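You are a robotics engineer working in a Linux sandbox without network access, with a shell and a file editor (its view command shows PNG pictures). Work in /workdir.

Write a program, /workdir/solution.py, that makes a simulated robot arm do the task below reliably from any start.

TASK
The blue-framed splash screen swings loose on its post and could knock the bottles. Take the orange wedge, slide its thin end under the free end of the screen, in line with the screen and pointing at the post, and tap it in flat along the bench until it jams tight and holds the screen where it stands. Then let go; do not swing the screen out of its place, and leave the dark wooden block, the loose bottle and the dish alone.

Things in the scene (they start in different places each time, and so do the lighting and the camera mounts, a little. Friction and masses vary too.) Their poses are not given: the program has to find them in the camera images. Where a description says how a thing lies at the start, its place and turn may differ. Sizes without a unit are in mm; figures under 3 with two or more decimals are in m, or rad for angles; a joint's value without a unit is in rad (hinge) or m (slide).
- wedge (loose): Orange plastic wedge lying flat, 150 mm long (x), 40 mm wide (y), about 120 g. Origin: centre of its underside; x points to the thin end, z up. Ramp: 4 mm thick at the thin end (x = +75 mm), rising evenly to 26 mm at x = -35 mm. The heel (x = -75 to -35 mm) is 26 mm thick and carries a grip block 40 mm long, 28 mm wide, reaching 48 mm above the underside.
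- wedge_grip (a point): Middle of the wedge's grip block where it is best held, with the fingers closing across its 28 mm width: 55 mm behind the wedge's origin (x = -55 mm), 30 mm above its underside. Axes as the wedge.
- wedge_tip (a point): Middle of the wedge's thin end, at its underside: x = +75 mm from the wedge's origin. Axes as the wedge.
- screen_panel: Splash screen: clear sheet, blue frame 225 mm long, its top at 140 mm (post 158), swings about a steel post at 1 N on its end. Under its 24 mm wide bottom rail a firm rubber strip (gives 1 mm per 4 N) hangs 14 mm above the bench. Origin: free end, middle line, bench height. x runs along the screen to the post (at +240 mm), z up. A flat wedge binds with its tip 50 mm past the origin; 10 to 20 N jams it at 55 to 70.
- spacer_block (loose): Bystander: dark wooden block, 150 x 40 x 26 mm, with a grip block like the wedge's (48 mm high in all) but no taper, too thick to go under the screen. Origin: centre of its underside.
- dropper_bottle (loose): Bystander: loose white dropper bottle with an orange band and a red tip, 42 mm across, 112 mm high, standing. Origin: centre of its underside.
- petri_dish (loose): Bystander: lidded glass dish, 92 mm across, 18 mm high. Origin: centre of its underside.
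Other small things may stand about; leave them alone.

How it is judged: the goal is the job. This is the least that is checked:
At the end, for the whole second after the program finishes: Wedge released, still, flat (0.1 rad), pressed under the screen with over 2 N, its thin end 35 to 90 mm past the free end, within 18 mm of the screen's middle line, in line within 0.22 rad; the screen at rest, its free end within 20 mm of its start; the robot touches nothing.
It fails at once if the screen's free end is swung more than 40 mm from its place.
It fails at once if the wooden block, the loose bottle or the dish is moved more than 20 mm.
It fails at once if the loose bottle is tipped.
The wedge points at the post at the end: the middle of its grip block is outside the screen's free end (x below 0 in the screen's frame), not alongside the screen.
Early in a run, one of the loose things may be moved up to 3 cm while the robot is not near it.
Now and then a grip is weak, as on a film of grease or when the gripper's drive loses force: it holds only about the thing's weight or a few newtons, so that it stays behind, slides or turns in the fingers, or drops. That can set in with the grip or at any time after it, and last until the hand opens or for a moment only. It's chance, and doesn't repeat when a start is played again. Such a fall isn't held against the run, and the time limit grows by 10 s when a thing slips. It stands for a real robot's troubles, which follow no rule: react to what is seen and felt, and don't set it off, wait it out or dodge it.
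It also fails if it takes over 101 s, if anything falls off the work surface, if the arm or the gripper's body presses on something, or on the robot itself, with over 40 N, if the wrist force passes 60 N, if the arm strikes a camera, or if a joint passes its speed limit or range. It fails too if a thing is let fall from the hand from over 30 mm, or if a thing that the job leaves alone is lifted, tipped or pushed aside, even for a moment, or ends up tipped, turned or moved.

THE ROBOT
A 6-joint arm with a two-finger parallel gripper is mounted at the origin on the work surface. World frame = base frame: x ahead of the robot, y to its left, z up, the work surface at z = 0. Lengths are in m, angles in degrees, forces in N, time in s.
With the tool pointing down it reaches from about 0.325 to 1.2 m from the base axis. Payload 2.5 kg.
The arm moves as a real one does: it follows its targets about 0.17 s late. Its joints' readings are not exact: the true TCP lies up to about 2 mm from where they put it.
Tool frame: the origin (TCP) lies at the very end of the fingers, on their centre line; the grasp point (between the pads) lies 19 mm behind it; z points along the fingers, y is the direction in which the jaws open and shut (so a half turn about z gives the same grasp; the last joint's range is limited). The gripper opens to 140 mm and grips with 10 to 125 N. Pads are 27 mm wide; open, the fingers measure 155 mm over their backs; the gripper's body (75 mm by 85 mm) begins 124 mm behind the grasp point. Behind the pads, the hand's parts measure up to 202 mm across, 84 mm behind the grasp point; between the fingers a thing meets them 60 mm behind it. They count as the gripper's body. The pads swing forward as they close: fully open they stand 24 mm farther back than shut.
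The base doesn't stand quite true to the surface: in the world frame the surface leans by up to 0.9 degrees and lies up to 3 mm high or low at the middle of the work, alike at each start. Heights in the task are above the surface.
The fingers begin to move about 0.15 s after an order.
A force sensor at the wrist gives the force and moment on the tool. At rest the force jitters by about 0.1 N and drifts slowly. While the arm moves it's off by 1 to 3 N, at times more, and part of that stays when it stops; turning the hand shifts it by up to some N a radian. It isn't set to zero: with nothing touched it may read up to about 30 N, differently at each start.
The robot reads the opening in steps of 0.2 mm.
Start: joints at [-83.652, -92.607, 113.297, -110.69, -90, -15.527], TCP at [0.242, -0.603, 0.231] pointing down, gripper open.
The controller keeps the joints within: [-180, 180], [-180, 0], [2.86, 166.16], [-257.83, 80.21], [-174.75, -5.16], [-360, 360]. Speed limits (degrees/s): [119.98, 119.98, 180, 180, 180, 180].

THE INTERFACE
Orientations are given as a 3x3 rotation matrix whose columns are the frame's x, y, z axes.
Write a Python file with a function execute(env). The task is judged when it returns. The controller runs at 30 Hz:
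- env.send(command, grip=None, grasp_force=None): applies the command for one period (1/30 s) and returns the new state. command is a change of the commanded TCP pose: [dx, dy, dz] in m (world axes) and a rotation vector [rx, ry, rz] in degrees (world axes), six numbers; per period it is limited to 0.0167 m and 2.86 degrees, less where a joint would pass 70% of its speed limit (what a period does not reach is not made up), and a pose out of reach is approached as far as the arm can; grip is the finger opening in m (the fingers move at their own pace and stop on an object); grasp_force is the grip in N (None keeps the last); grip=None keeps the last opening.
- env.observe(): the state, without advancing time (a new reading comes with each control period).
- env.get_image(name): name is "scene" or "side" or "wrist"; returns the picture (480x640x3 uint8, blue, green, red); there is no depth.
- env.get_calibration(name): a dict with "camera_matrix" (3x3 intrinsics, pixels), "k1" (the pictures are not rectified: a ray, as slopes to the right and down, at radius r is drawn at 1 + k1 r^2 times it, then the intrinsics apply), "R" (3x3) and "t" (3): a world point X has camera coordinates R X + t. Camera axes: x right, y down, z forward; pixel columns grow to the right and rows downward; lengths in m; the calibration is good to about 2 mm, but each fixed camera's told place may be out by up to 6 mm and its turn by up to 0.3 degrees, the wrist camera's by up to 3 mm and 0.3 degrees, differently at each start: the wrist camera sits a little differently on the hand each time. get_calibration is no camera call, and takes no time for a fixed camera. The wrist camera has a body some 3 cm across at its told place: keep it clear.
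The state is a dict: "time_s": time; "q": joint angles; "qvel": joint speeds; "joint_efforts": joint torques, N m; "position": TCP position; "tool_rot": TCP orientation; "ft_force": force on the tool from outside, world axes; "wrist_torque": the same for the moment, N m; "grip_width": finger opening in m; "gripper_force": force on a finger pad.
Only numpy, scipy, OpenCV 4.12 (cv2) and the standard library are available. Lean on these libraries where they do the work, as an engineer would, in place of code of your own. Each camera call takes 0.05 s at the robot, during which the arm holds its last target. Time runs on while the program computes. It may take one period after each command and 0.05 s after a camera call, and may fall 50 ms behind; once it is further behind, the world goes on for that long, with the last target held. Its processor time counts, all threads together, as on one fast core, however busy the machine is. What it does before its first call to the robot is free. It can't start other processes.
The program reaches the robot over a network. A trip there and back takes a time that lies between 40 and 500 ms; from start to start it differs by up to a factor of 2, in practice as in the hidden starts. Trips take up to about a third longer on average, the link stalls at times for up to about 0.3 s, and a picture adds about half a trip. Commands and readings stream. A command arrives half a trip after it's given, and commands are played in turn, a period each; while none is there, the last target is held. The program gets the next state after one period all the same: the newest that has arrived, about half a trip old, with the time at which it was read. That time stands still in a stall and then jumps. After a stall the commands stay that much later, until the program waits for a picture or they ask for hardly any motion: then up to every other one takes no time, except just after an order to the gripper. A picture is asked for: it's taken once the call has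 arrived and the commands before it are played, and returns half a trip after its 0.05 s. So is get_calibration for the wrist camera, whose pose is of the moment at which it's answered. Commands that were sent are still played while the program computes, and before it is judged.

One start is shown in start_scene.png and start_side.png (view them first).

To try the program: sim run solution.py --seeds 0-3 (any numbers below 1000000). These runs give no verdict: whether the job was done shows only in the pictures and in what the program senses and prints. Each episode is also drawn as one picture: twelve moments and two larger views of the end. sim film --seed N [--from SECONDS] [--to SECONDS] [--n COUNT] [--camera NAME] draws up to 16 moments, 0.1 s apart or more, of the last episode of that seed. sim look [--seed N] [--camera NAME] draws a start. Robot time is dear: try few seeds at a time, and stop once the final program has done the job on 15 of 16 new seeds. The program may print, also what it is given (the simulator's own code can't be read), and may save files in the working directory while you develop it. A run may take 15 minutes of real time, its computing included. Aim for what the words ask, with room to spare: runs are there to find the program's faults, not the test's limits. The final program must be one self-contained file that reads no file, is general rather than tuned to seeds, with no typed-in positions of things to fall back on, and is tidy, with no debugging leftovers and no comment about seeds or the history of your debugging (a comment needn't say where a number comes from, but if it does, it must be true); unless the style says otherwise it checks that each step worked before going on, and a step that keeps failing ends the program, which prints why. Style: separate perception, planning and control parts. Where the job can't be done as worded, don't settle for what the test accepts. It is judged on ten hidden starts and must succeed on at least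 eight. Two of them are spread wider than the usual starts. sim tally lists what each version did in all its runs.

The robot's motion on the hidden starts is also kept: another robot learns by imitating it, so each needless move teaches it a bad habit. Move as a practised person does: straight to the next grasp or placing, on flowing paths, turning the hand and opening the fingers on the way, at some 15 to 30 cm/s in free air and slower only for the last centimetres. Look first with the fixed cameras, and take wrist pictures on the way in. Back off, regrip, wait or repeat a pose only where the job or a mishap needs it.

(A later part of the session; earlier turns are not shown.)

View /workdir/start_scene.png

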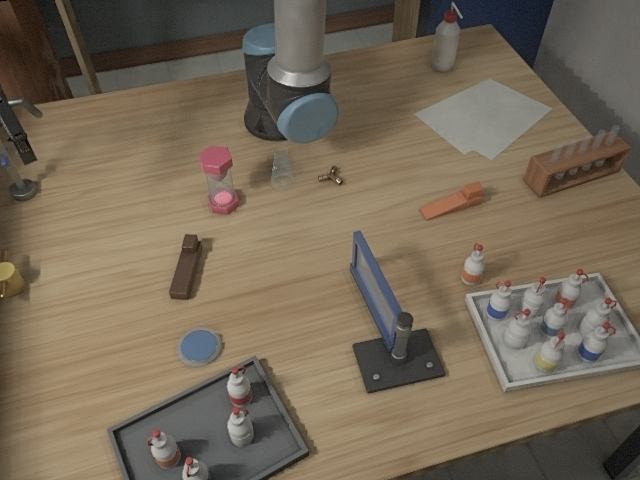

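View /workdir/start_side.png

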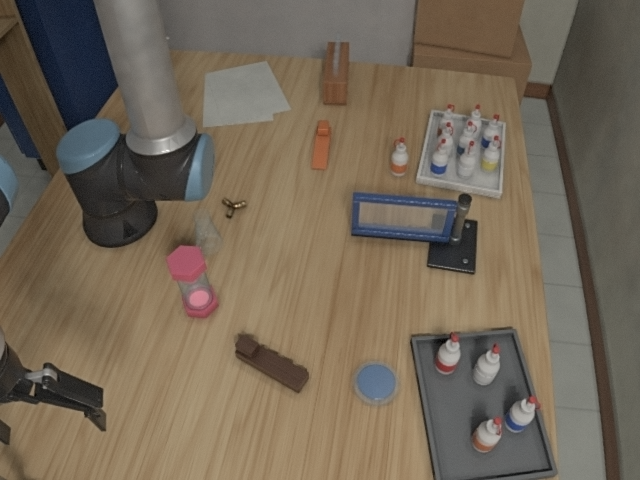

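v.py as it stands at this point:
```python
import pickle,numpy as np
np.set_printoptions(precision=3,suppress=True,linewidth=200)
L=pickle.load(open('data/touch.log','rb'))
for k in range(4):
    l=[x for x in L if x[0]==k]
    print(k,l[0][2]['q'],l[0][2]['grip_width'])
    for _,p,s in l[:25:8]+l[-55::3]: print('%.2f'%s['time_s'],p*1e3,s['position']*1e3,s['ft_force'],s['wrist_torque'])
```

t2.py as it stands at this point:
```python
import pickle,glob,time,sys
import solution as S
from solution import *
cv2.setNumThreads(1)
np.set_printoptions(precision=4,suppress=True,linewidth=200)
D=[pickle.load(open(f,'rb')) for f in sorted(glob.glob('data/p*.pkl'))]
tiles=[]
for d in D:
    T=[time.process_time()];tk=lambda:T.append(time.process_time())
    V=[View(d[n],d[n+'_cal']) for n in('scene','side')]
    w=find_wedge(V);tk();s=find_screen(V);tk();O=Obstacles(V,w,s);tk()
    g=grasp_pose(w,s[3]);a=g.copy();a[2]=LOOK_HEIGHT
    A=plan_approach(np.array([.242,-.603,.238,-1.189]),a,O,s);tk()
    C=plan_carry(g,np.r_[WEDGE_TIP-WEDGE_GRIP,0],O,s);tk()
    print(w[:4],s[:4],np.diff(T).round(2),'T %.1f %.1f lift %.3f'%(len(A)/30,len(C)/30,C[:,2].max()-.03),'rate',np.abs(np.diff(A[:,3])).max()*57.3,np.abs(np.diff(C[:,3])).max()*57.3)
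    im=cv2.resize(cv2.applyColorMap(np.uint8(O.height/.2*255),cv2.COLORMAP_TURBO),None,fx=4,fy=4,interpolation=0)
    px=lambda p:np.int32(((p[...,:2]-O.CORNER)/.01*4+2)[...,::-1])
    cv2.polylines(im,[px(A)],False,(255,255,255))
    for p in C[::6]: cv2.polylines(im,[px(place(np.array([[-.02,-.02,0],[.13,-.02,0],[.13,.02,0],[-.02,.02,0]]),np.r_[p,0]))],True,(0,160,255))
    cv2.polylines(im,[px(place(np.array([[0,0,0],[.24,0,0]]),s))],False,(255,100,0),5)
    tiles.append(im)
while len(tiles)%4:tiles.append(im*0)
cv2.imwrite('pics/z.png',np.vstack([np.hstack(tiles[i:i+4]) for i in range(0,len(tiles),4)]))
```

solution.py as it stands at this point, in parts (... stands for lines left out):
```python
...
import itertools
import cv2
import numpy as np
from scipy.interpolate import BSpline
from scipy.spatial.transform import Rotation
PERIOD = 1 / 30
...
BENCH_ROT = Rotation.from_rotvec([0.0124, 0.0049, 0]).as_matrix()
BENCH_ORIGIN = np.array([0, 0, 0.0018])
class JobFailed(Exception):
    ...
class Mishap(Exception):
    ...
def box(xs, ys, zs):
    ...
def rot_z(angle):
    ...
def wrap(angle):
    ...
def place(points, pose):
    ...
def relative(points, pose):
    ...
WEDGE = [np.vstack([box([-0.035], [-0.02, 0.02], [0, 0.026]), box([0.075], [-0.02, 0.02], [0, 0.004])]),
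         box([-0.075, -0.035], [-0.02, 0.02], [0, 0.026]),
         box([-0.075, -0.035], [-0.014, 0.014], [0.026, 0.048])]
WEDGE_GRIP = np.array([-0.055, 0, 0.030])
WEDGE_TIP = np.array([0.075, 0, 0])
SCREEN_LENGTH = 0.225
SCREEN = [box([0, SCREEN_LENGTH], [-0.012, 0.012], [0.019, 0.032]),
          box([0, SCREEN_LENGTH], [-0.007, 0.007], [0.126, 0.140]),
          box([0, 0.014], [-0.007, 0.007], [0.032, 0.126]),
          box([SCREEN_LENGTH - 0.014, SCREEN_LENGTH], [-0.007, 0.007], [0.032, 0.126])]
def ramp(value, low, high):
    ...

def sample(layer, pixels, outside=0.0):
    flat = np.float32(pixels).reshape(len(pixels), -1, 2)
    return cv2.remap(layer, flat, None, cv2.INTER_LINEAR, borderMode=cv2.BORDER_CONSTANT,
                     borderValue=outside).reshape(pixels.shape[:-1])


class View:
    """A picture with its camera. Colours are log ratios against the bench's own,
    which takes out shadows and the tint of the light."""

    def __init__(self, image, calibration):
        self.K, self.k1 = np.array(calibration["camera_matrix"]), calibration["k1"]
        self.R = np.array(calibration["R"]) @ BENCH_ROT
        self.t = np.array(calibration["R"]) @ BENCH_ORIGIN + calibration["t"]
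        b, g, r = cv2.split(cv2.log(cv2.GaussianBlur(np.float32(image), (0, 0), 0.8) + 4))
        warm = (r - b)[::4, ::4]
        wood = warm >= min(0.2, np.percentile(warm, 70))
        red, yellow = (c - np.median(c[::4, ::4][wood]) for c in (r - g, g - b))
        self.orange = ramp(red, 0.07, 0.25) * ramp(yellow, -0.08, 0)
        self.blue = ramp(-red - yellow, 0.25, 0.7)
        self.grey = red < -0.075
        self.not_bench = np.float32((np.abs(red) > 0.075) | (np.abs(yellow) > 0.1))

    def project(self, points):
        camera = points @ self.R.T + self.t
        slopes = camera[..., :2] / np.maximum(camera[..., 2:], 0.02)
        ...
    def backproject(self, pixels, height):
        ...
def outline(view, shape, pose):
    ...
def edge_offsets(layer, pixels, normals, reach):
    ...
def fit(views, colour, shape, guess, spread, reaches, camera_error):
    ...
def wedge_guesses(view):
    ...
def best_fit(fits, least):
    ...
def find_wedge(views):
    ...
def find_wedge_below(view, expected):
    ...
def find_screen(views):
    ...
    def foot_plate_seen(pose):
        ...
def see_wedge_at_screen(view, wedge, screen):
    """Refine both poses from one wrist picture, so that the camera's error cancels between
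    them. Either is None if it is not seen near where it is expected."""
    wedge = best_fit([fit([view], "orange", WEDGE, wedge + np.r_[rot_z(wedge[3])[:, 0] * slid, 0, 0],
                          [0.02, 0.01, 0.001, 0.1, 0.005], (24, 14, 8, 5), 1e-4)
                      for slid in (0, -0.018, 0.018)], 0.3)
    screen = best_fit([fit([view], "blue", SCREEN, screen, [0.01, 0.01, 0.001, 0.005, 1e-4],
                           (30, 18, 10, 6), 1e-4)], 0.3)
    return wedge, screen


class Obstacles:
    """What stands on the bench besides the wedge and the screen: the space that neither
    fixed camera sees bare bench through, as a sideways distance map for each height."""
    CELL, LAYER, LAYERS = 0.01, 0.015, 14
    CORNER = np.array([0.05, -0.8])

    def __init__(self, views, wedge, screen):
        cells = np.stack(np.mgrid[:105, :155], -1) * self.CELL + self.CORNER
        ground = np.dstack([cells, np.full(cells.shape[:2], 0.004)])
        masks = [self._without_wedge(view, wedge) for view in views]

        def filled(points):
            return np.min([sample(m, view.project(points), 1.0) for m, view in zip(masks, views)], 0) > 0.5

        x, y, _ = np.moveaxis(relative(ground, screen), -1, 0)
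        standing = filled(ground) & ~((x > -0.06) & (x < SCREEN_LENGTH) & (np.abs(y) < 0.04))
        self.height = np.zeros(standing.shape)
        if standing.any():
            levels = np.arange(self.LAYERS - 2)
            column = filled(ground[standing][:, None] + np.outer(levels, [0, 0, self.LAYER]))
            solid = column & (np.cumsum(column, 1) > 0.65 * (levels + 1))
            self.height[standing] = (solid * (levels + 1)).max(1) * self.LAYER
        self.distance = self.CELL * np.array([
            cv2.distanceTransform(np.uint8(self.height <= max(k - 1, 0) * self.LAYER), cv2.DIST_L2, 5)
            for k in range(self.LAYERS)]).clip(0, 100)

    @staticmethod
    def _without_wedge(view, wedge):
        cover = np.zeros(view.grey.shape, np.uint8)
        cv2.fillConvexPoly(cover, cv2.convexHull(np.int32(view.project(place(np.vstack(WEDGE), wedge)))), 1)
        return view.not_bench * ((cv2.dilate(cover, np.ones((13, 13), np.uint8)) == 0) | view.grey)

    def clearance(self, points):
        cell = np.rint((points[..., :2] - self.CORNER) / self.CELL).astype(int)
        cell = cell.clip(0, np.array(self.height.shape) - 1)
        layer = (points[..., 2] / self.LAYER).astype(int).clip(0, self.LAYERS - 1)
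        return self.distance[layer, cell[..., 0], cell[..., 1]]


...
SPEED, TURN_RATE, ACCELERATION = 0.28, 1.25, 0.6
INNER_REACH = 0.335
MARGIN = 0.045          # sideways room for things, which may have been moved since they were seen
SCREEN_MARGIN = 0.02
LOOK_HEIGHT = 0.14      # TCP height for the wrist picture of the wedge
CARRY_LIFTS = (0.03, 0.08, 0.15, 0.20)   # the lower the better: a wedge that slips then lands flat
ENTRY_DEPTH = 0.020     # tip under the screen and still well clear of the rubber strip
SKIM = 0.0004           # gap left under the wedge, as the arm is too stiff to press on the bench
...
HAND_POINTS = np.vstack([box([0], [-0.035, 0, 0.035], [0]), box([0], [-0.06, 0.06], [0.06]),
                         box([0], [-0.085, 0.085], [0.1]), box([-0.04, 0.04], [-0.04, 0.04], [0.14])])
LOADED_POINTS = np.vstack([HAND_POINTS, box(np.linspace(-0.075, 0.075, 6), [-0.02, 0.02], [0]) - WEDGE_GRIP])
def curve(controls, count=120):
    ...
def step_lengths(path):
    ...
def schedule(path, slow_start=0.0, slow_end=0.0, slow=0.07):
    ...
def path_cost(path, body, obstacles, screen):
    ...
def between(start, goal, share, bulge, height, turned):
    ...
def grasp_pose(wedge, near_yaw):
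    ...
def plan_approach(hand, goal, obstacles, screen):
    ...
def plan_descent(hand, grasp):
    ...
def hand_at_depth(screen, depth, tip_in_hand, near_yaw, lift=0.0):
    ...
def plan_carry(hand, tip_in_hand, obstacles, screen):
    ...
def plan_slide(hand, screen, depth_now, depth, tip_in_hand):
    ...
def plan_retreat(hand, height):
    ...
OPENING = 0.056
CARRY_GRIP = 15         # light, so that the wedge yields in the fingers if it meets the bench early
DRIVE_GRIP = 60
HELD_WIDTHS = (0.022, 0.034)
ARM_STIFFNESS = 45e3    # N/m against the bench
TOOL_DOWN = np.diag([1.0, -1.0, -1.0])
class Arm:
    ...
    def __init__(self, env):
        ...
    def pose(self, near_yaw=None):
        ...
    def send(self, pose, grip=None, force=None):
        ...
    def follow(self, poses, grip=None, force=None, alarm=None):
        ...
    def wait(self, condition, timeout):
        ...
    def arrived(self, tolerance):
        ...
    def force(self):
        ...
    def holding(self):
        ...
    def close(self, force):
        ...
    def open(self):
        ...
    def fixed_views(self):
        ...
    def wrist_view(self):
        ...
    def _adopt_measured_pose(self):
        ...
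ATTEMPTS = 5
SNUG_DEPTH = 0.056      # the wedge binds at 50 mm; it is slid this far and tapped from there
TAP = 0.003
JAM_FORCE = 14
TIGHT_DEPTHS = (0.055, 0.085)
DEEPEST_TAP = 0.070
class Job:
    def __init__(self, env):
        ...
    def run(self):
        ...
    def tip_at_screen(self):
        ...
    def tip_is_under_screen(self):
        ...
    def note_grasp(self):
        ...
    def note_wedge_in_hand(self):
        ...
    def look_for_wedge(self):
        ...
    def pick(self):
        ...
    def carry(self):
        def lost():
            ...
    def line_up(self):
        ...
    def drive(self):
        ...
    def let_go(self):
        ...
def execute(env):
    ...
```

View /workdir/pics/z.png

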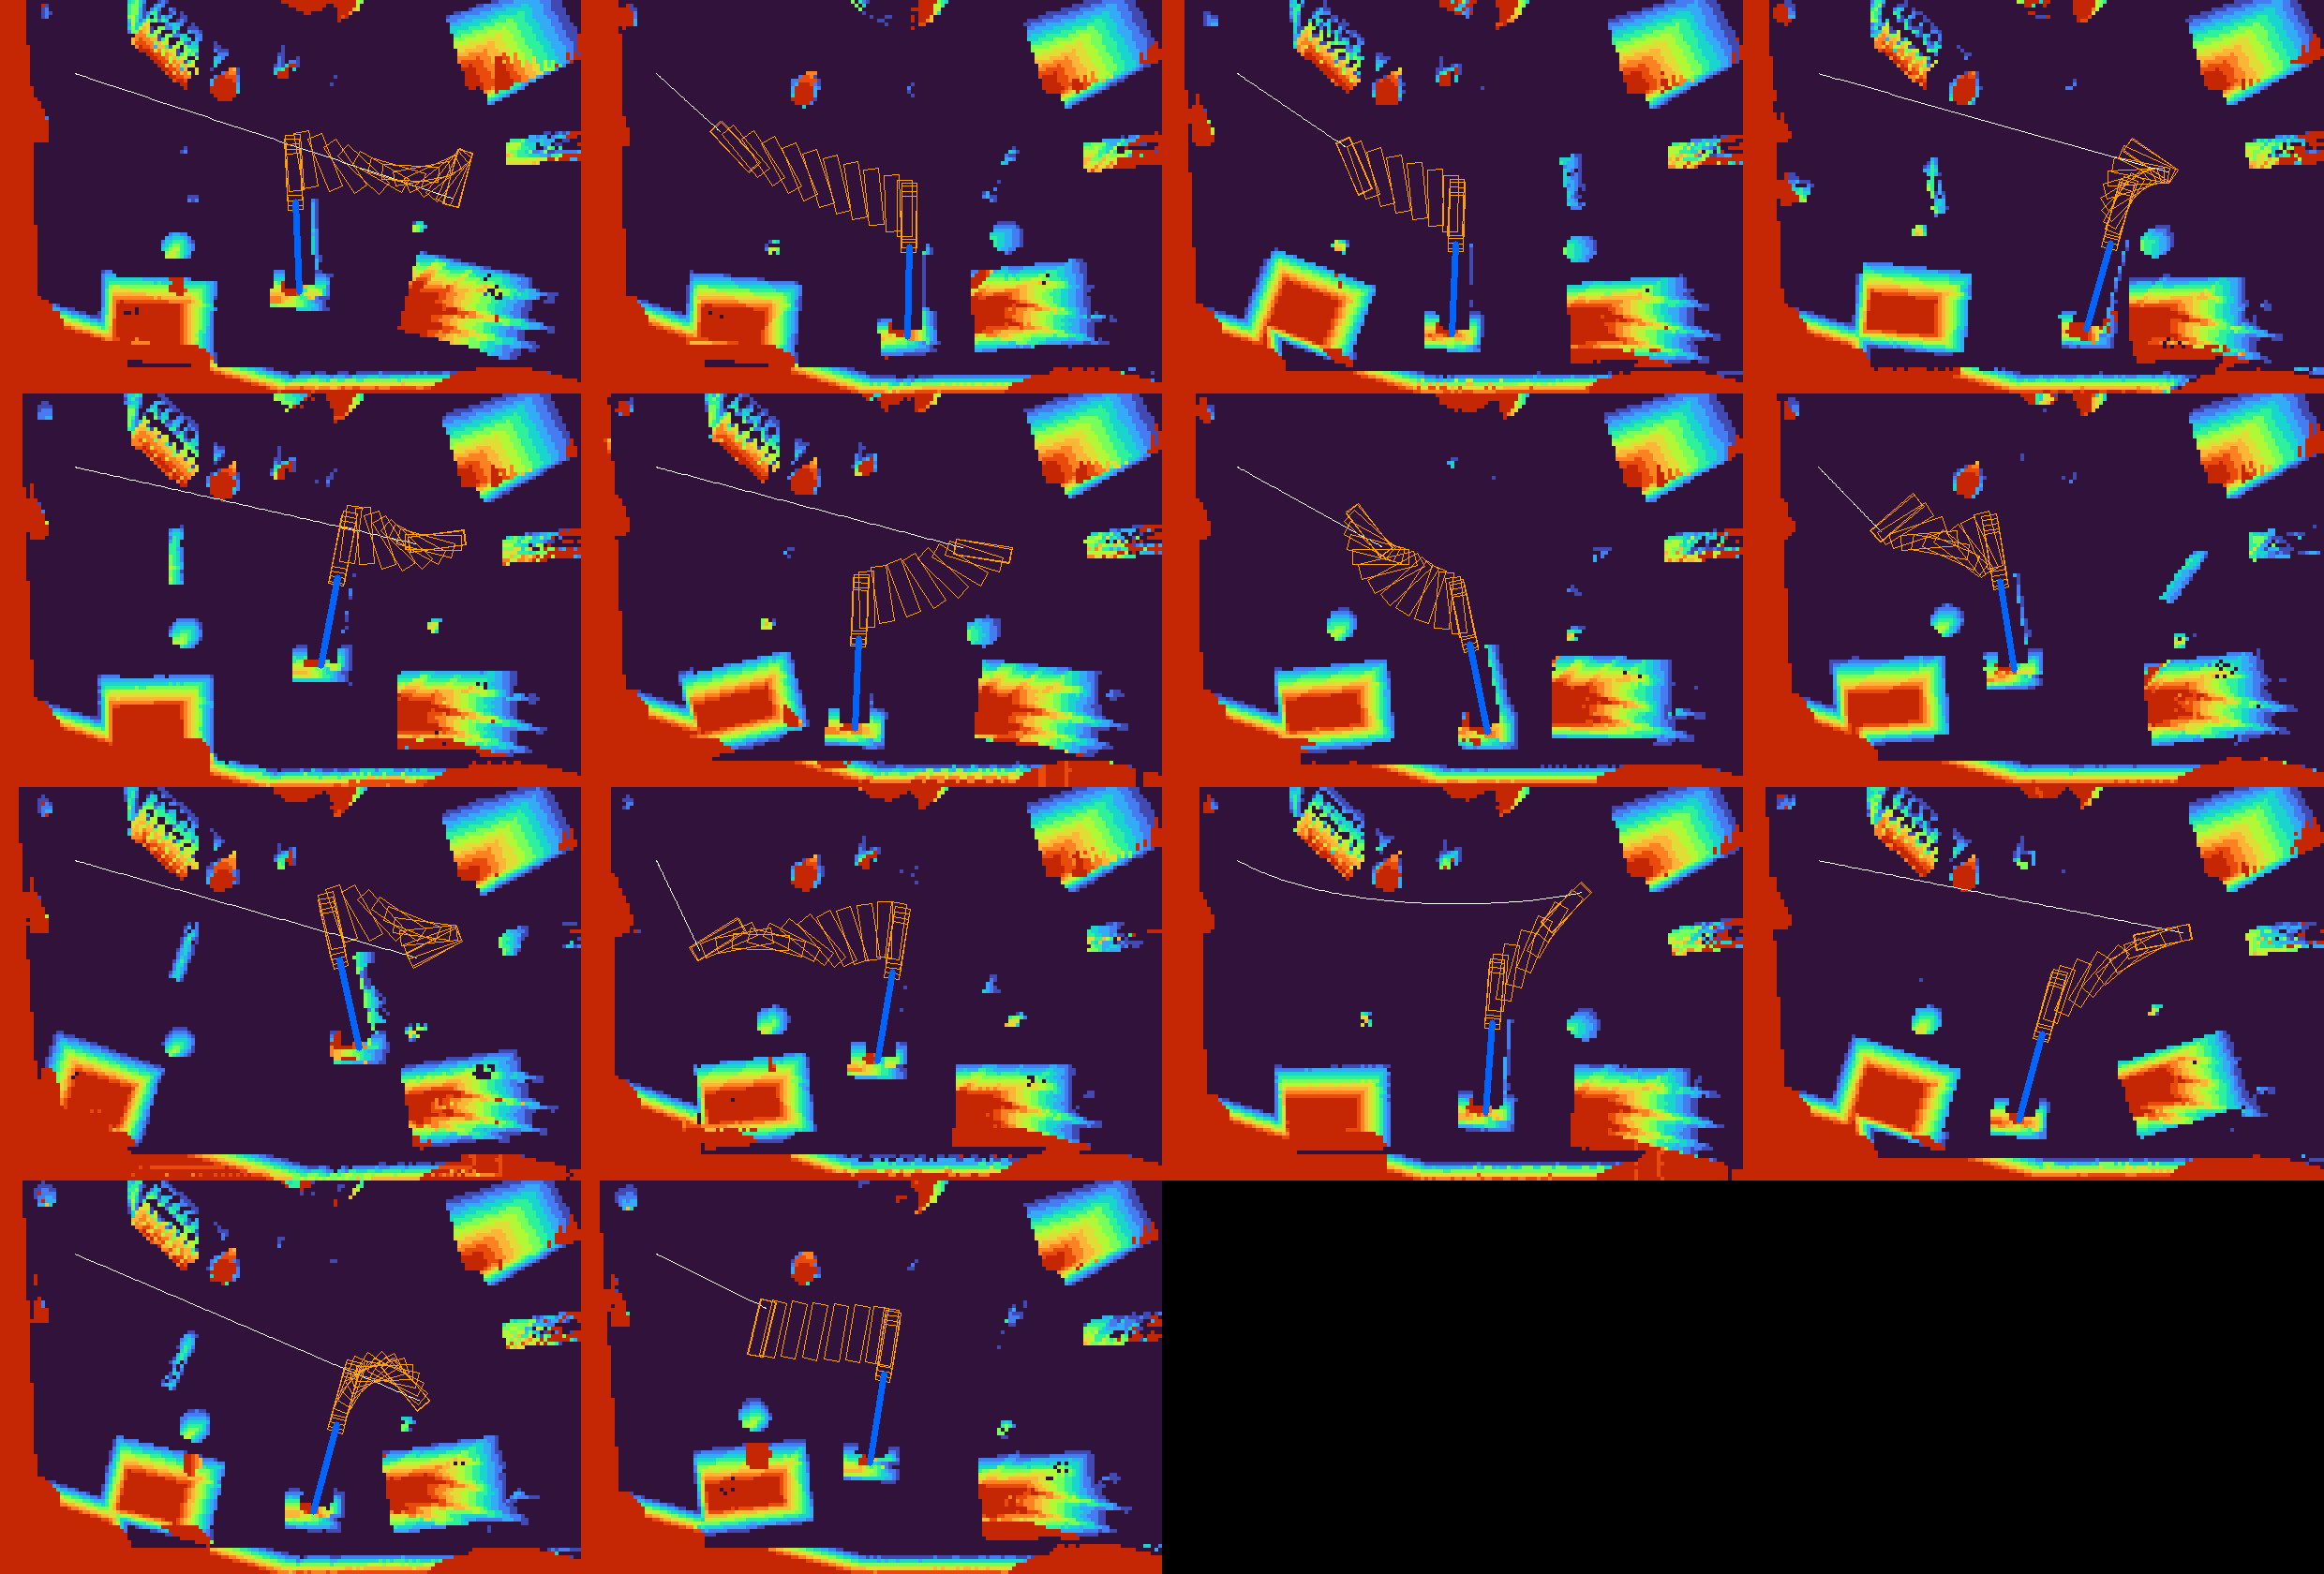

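```bash
cd /workdir; cat > v.py <<'E'
import pickle,glob,cv2,numpy as np
fs=sorted(glob.glob('data/p*.pkl'));D=[pickle.load(open(f,'rb')) for f in fs]
rows=[]
for i,n in [(0,'scene'),(0,'side'),(1,'scene'),(1,'side'),(6,'scene'),(6,'side'),(10,'scene'),(10,'side'),(11,'scene'),(11,'side'),(13,'scene'),(13,'side')]:
    b,g,r=cv2.split(cv2.log(cv2.GaussianBlur(D[i][n].astype(np.float32),(0,0),.8)+4))
    warm=(r-b)[::4,::4];wood=warm>.2
    red, yellow = (c - np.median(c[::4, ::4][wood]) for c in (r - g, g - b))
    loc=cv2.resize(cv2.medianBlur(np.uint8(g[::4,::4]*45),21),(640,480))/45.
    dark=g-loc
    lc=lambda c:c-(cv2.resize(cv2.medianBlur(np.uint8(np.clip(c[::4,::4],-.1,.1)*500+128),21),(640,480))/500.-128/500.)
    w=lc(red+yellow)
    im=D[i][n].copy()
    im[w<-.08]=(255,255,0)
    im[(np.abs(red)>.075)|(np.abs(yellow)>.1)]=(255,0,0)
    im[(dark<-.35)&(red-yellow>.03)]=(0,255,0)
    rows.append(im)
cv2.imwrite('pics/z.png',np.vstack([np.hstack(rows[i:i+4]) for i in (0,4,8)]))
E
python3 v.py
```

View /workdir/pics/z.png

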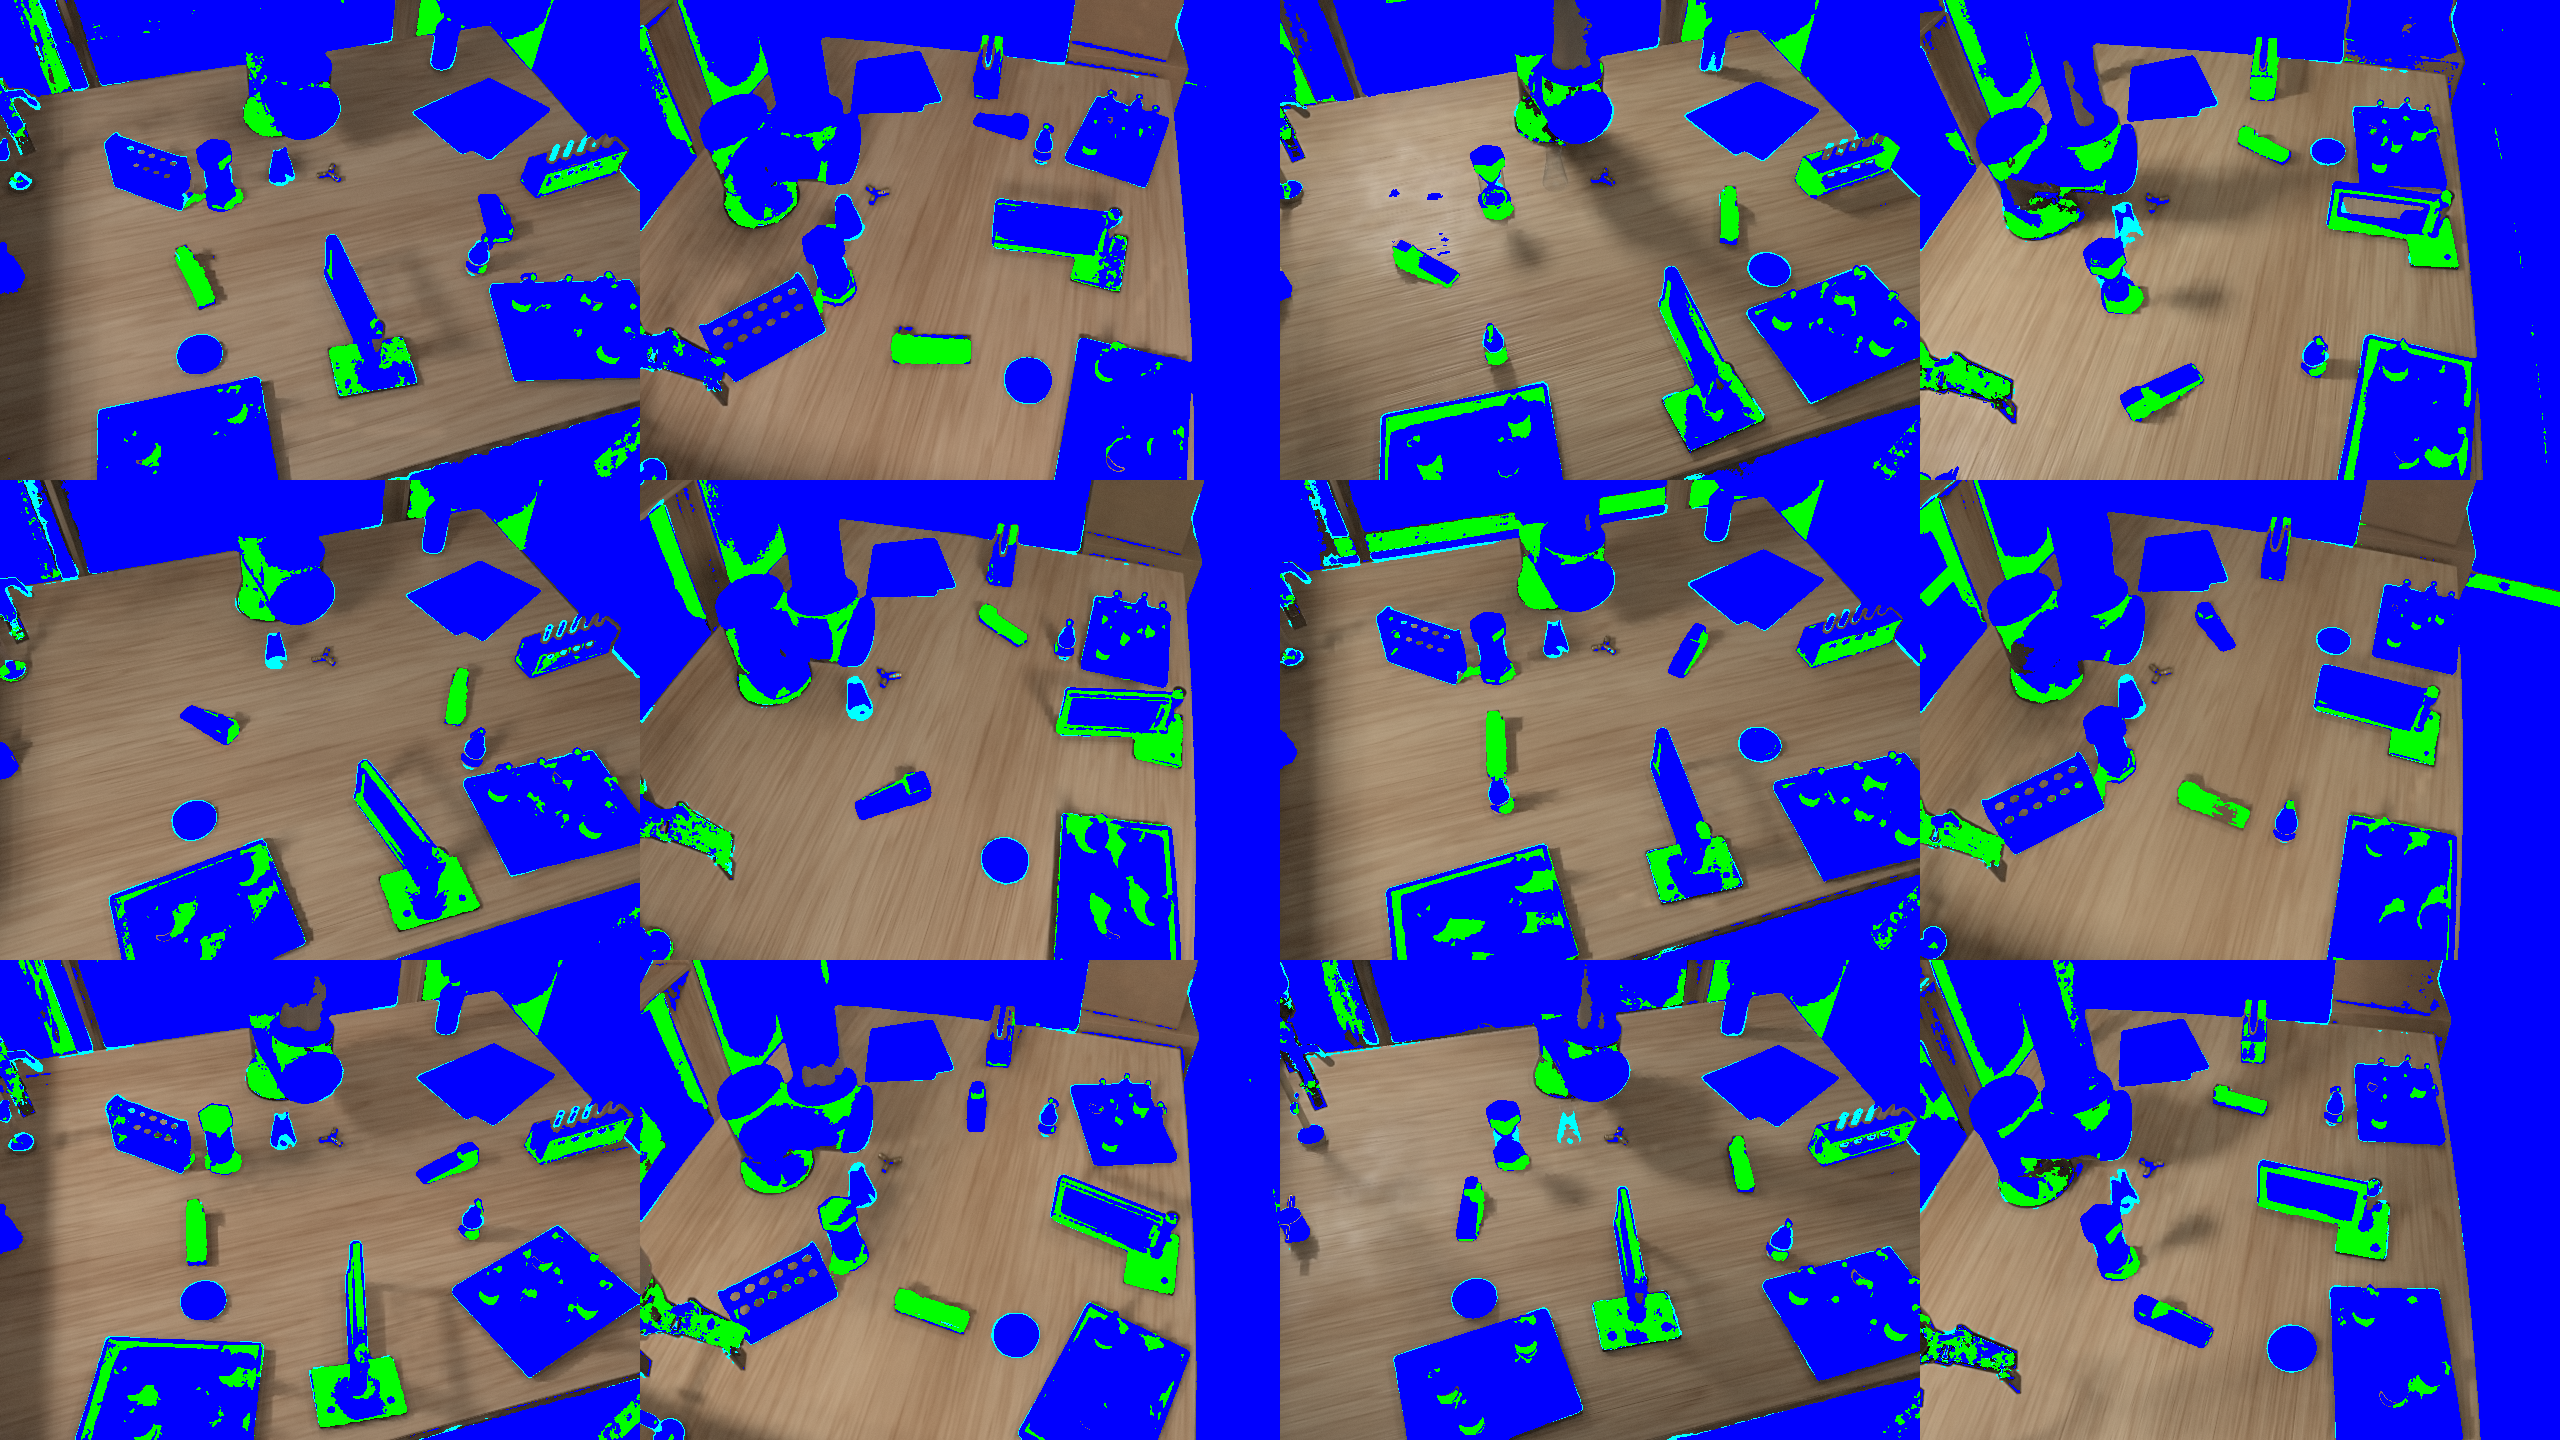

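```bash
cd /workdir; python3 - <<'E'
s=open('solution.py').read()
s=s.replace('''        self.grey = red < -0.075
        self.not_bench = np.float32((np.abs(red) > 0.075) | (np.abs(yellow) > 0.1))
''','''        self.grey = red < -0.075
        coloured = (np.abs(red) > 0.075) | (np.abs(yellow) > 0.1)
        glassy = red + yellow - surroundings((red + yellow).clip(-0.1, 0.1)) < -0.08
        dark_wood = (g - surroundings(g) < -0.35) & (red - yellow > 0.03)
        self.not_bench = cv2.dilate(np.float32(coloured | glassy | dark_wood), np.ones((5, 5), np.uint8))
''')
s=s.replace('''class View:''','''def surroundings(layer):
    """The median of a wide patch around each pixel."""
    low, span = layer.min(), np.ptp(layer) + 1e-6
    median = cv2.medianBlur(np.uint8((layer[::4, ::4] - low) / span * 255), 21)
    return cv2.resize(np.float32(median), layer.shape[::-1]) / 255 * span + low


class View:''')
s=s.replace('''        masks = [self._without_wedge(view, wedge) for view in views]

        def filled(points):
            return np.min([sample(m, view.project(points), 1.0) for m, view in zip(masks, views)], 0) > 0.5

        x, y, _ = np.moveaxis(relative(ground, screen), -1, 0)
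        standing = filled(ground) & ~((x > -0.06) & (x < SCREEN_LENGTH) & (np.abs(y) < 0.04))
''','''        things = [view.not_bench * np.maximum(1 - self._cover(view, WEDGE, wedge), view.grey) for view in views]
        behind_screen = [self._cover(view, SCREEN, screen) for view in views]

        def in_all(masks, points, outside):
            return np.min([sample(m, view.project(points), outside) for m, view in zip(masks, views)], 0) > 0.5

        standing = in_all(things, ground, 1.0) & ~in_all(behind_screen, ground, 0.0)
''')
s=s.replace("column = filled(ground[standing][:, None] + np.outer(levels, [0, 0, self.LAYER]))","column = in_all(things, ground[standing][:, None] + np.outer(levels, [0, 0, self.LAYER]), 1.0)")
a=s.index("    def _without_wedge");b=s.index("    def clearance")
s=s[:a]+'''    def _cover(view, shape, pose):
        """The pixels that a shape may cover."""
        cover = np.zeros(view.grey.shape, np.float32)
        cv2.fillConvexPoly(cover, cv2.convexHull(np.int32(view.project(place(np.vstack(shape), pose)))), 1)
        return cv2.dilate(cover, np.ones((17, 17), np.uint8))

'''+s[b:]
open('solution.py','w').write(s)
E
OMP_NUM_THREADS=1 python3 t2.py | cut -c1-140
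cat > wrap.txt <<'E'


_execute = execute
def execute(env):
    import pickle, os, time, traceback
    np.set_printoptions(precision=4, suppress=True, linewidth=200)
    log = []
    class W:
        def send(s, c, grip=None, grasp_force=None):
            st = env.send(c, grip=grip, grasp_force=grasp_force); log.append(('s', np.array(c), grip, grasp_force, st))
            if len(log) % 150 == 0: pass
            return st
        def observe(s): return env.observe()
        def get_image(s, n):
            im = env.get_image(n); log.append(('i', n, im, env.observe())); return im
        def get_calibration(s, n):
            c = env.get_calibration(n); log.append(('c', n, c, env.observe())); return c
    name = 'r%d_%d' % (time.time() % 1e6, os.getpid()); print(name)
    try:
        _execute(W())
    finally:
        pickle.dump(log, open('/workdir/data/%s.log' % name, 'wb'))
E
cat solution.py wrap.txt > dev.py; sim run dev.py --seeds 0-1
```

View /workdir/pics/z.png

```text
[0.5218 0.4179 0.0002 2.8915] [ 0.5846 -0.0173  0.0002  0.0499] [0.07 0.04 0.02 0.   0.04] T 4.8 3.7 lift 0.030 rate 1.8422039575565041 2.31
[ 0.4365 -0.3956 -0.0003  0.762 ] [ 0.7031  0.0701 -0.0006 -0.013 ] [0.05 0.03 0.01 0.   0.04] T 2.2 3.2 lift 0.030 rate 2.3325943322942644 
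[ 0.4877 -0.2938 -0.      0.4075] [ 0.696  -0.0214 -0.0001 -0.0367] [0.05 0.03 0.01 0.   0.03] T 2.1 2.4 lift 0.030 rate 2.0074270124573603 
[0.4726 0.2834 0.0004 4.0968] [ 0.6931  0.1752  0.0002 -0.2709] [0.07 0.03 0.01 0.   0.03] T 4.0 2.8 lift 0.030 rate 0.550132444123527 2.386
[ 0.4389  0.3618 -0.0002  1.7164] [ 0.5356  0.0958 -0.0002 -0.1907] [0.05 0.03 0.01 0.   0.03] T 4.1 2.8 lift 0.030 rate 1.5785968038189786 
[ 0.4654  0.268  -0.      1.4149] [ 0.6999 -0.0644 -0.     -0.0379] [0.05 0.03 0.01 0.   0.03] T 3.7 2.6 lift 0.030 rate 1.5659262780553165 
[ 0.4097 -0.2526  0.0001  3.7915] [ 0.713   0.0158 -0.0001  0.2048] [0.04 0.04 0.01 0.   0.03] T 2.2 3.4 lift 0.030 rate 1.4992819580911363 
[ 0.3768 -0.3956 -0.0003  2.2874] [ 0.5453 -0.1196 -0.0006  0.1592] [0.05 0.03 0.01 0.   0.03] T 3.3 3.1 lift 0.030 rate 2.3816266148060015 
[ 0.4743  0.354  -0.0007  2.067 ] [ 0.507   0.1004 -0.001   0.2213] [0.04 0.03 0.01 0.   0.03] T 4.2 2.9 lift 0.030 rate 1.7067296753493206 
[ 0.4519 -0.4416  0.0001  2.1328] [ 0.5389  0.0259 -0.0002 -0.1617] [0.05 0.03 0.01 0.   0.03] T 3.2 3.6 lift 0.030 rate 2.376892788715759 2
[ 0.3656  0.2746 -0.0002  5.4958] [ 0.6746  0.0767 -0.0002 -0.0746] [0.05 0.03 0.01 0.   0.03] T 3.9 2.4 lift 0.030 rate 0.23238636420412753
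[0.445  0.3158 0.0004 4.9057] [ 0.7027 -0.0057  0.0005 -0.2708] [0.04 0.03 0.01 0.   0.03] T 4.1 2.6 lift 0.030 rate 0.1016121847195775 1.87
[ 0.5898  0.2776 -0.0002  3.8306] [ 0.6959  0.0938 -0.     -0.2641] [0.05 0.03 0.01 0.   0.03] T 4.1 3.1 lift 0.030 rate 0.6770342936612762 
[ 0.4397 -0.3239 -0.0004  6.0476] [ 0.5604  0.0032 -0.0004 -0.1562] [0.06 0.03 0.01 0.   0.03] T 1.8 2.6 lift 0.030 rate 1.4497483855583748 
seed 0: ran (19.48 s, 0.19 s of it while the program computed)
  peaks (forces smoothed over 0.04 s; joint_speed as a share of its limit): {'wrist_N': 49.54, 'joint_speed': 0.34}
  printed:
    r219825_3608
    line up (np.float64(-6.850280902666401e-05), np.float64(0.005908450243396238), np.float64(0.020651821752590394)) [ 0.1172  0.0022 -0.0314  0.0206] [-4.1401  2.379   3.2378]
    tap 0.059000000000000004 35.646488131764784 [-35.7443   1.054   37.4475]
    [-0.0042  0.0007 -0.0006  0.0077  0.    ]
    end (np.float64(0.07296548320967594), np.float64(-0.0012266322162253064), np.float64(-0.01382970978743403))
seed 1: stopped at 6.52 s: the force at the wrist passed 60 N (6.52 s, 0.17 s of it while the program computed)
  peaks (forces smoothed over 0.04 s; joint_speed as a share of its limit): {'wrist_N': 62.11, 'joint_speed': 0.32}
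  printed:
    r219825_3609
seed 0 drawn, picture: /workdir/pics/film_18_0.png
seed 1 drawn, picture: /workdir/pics/film_18_1.png
2 run
```

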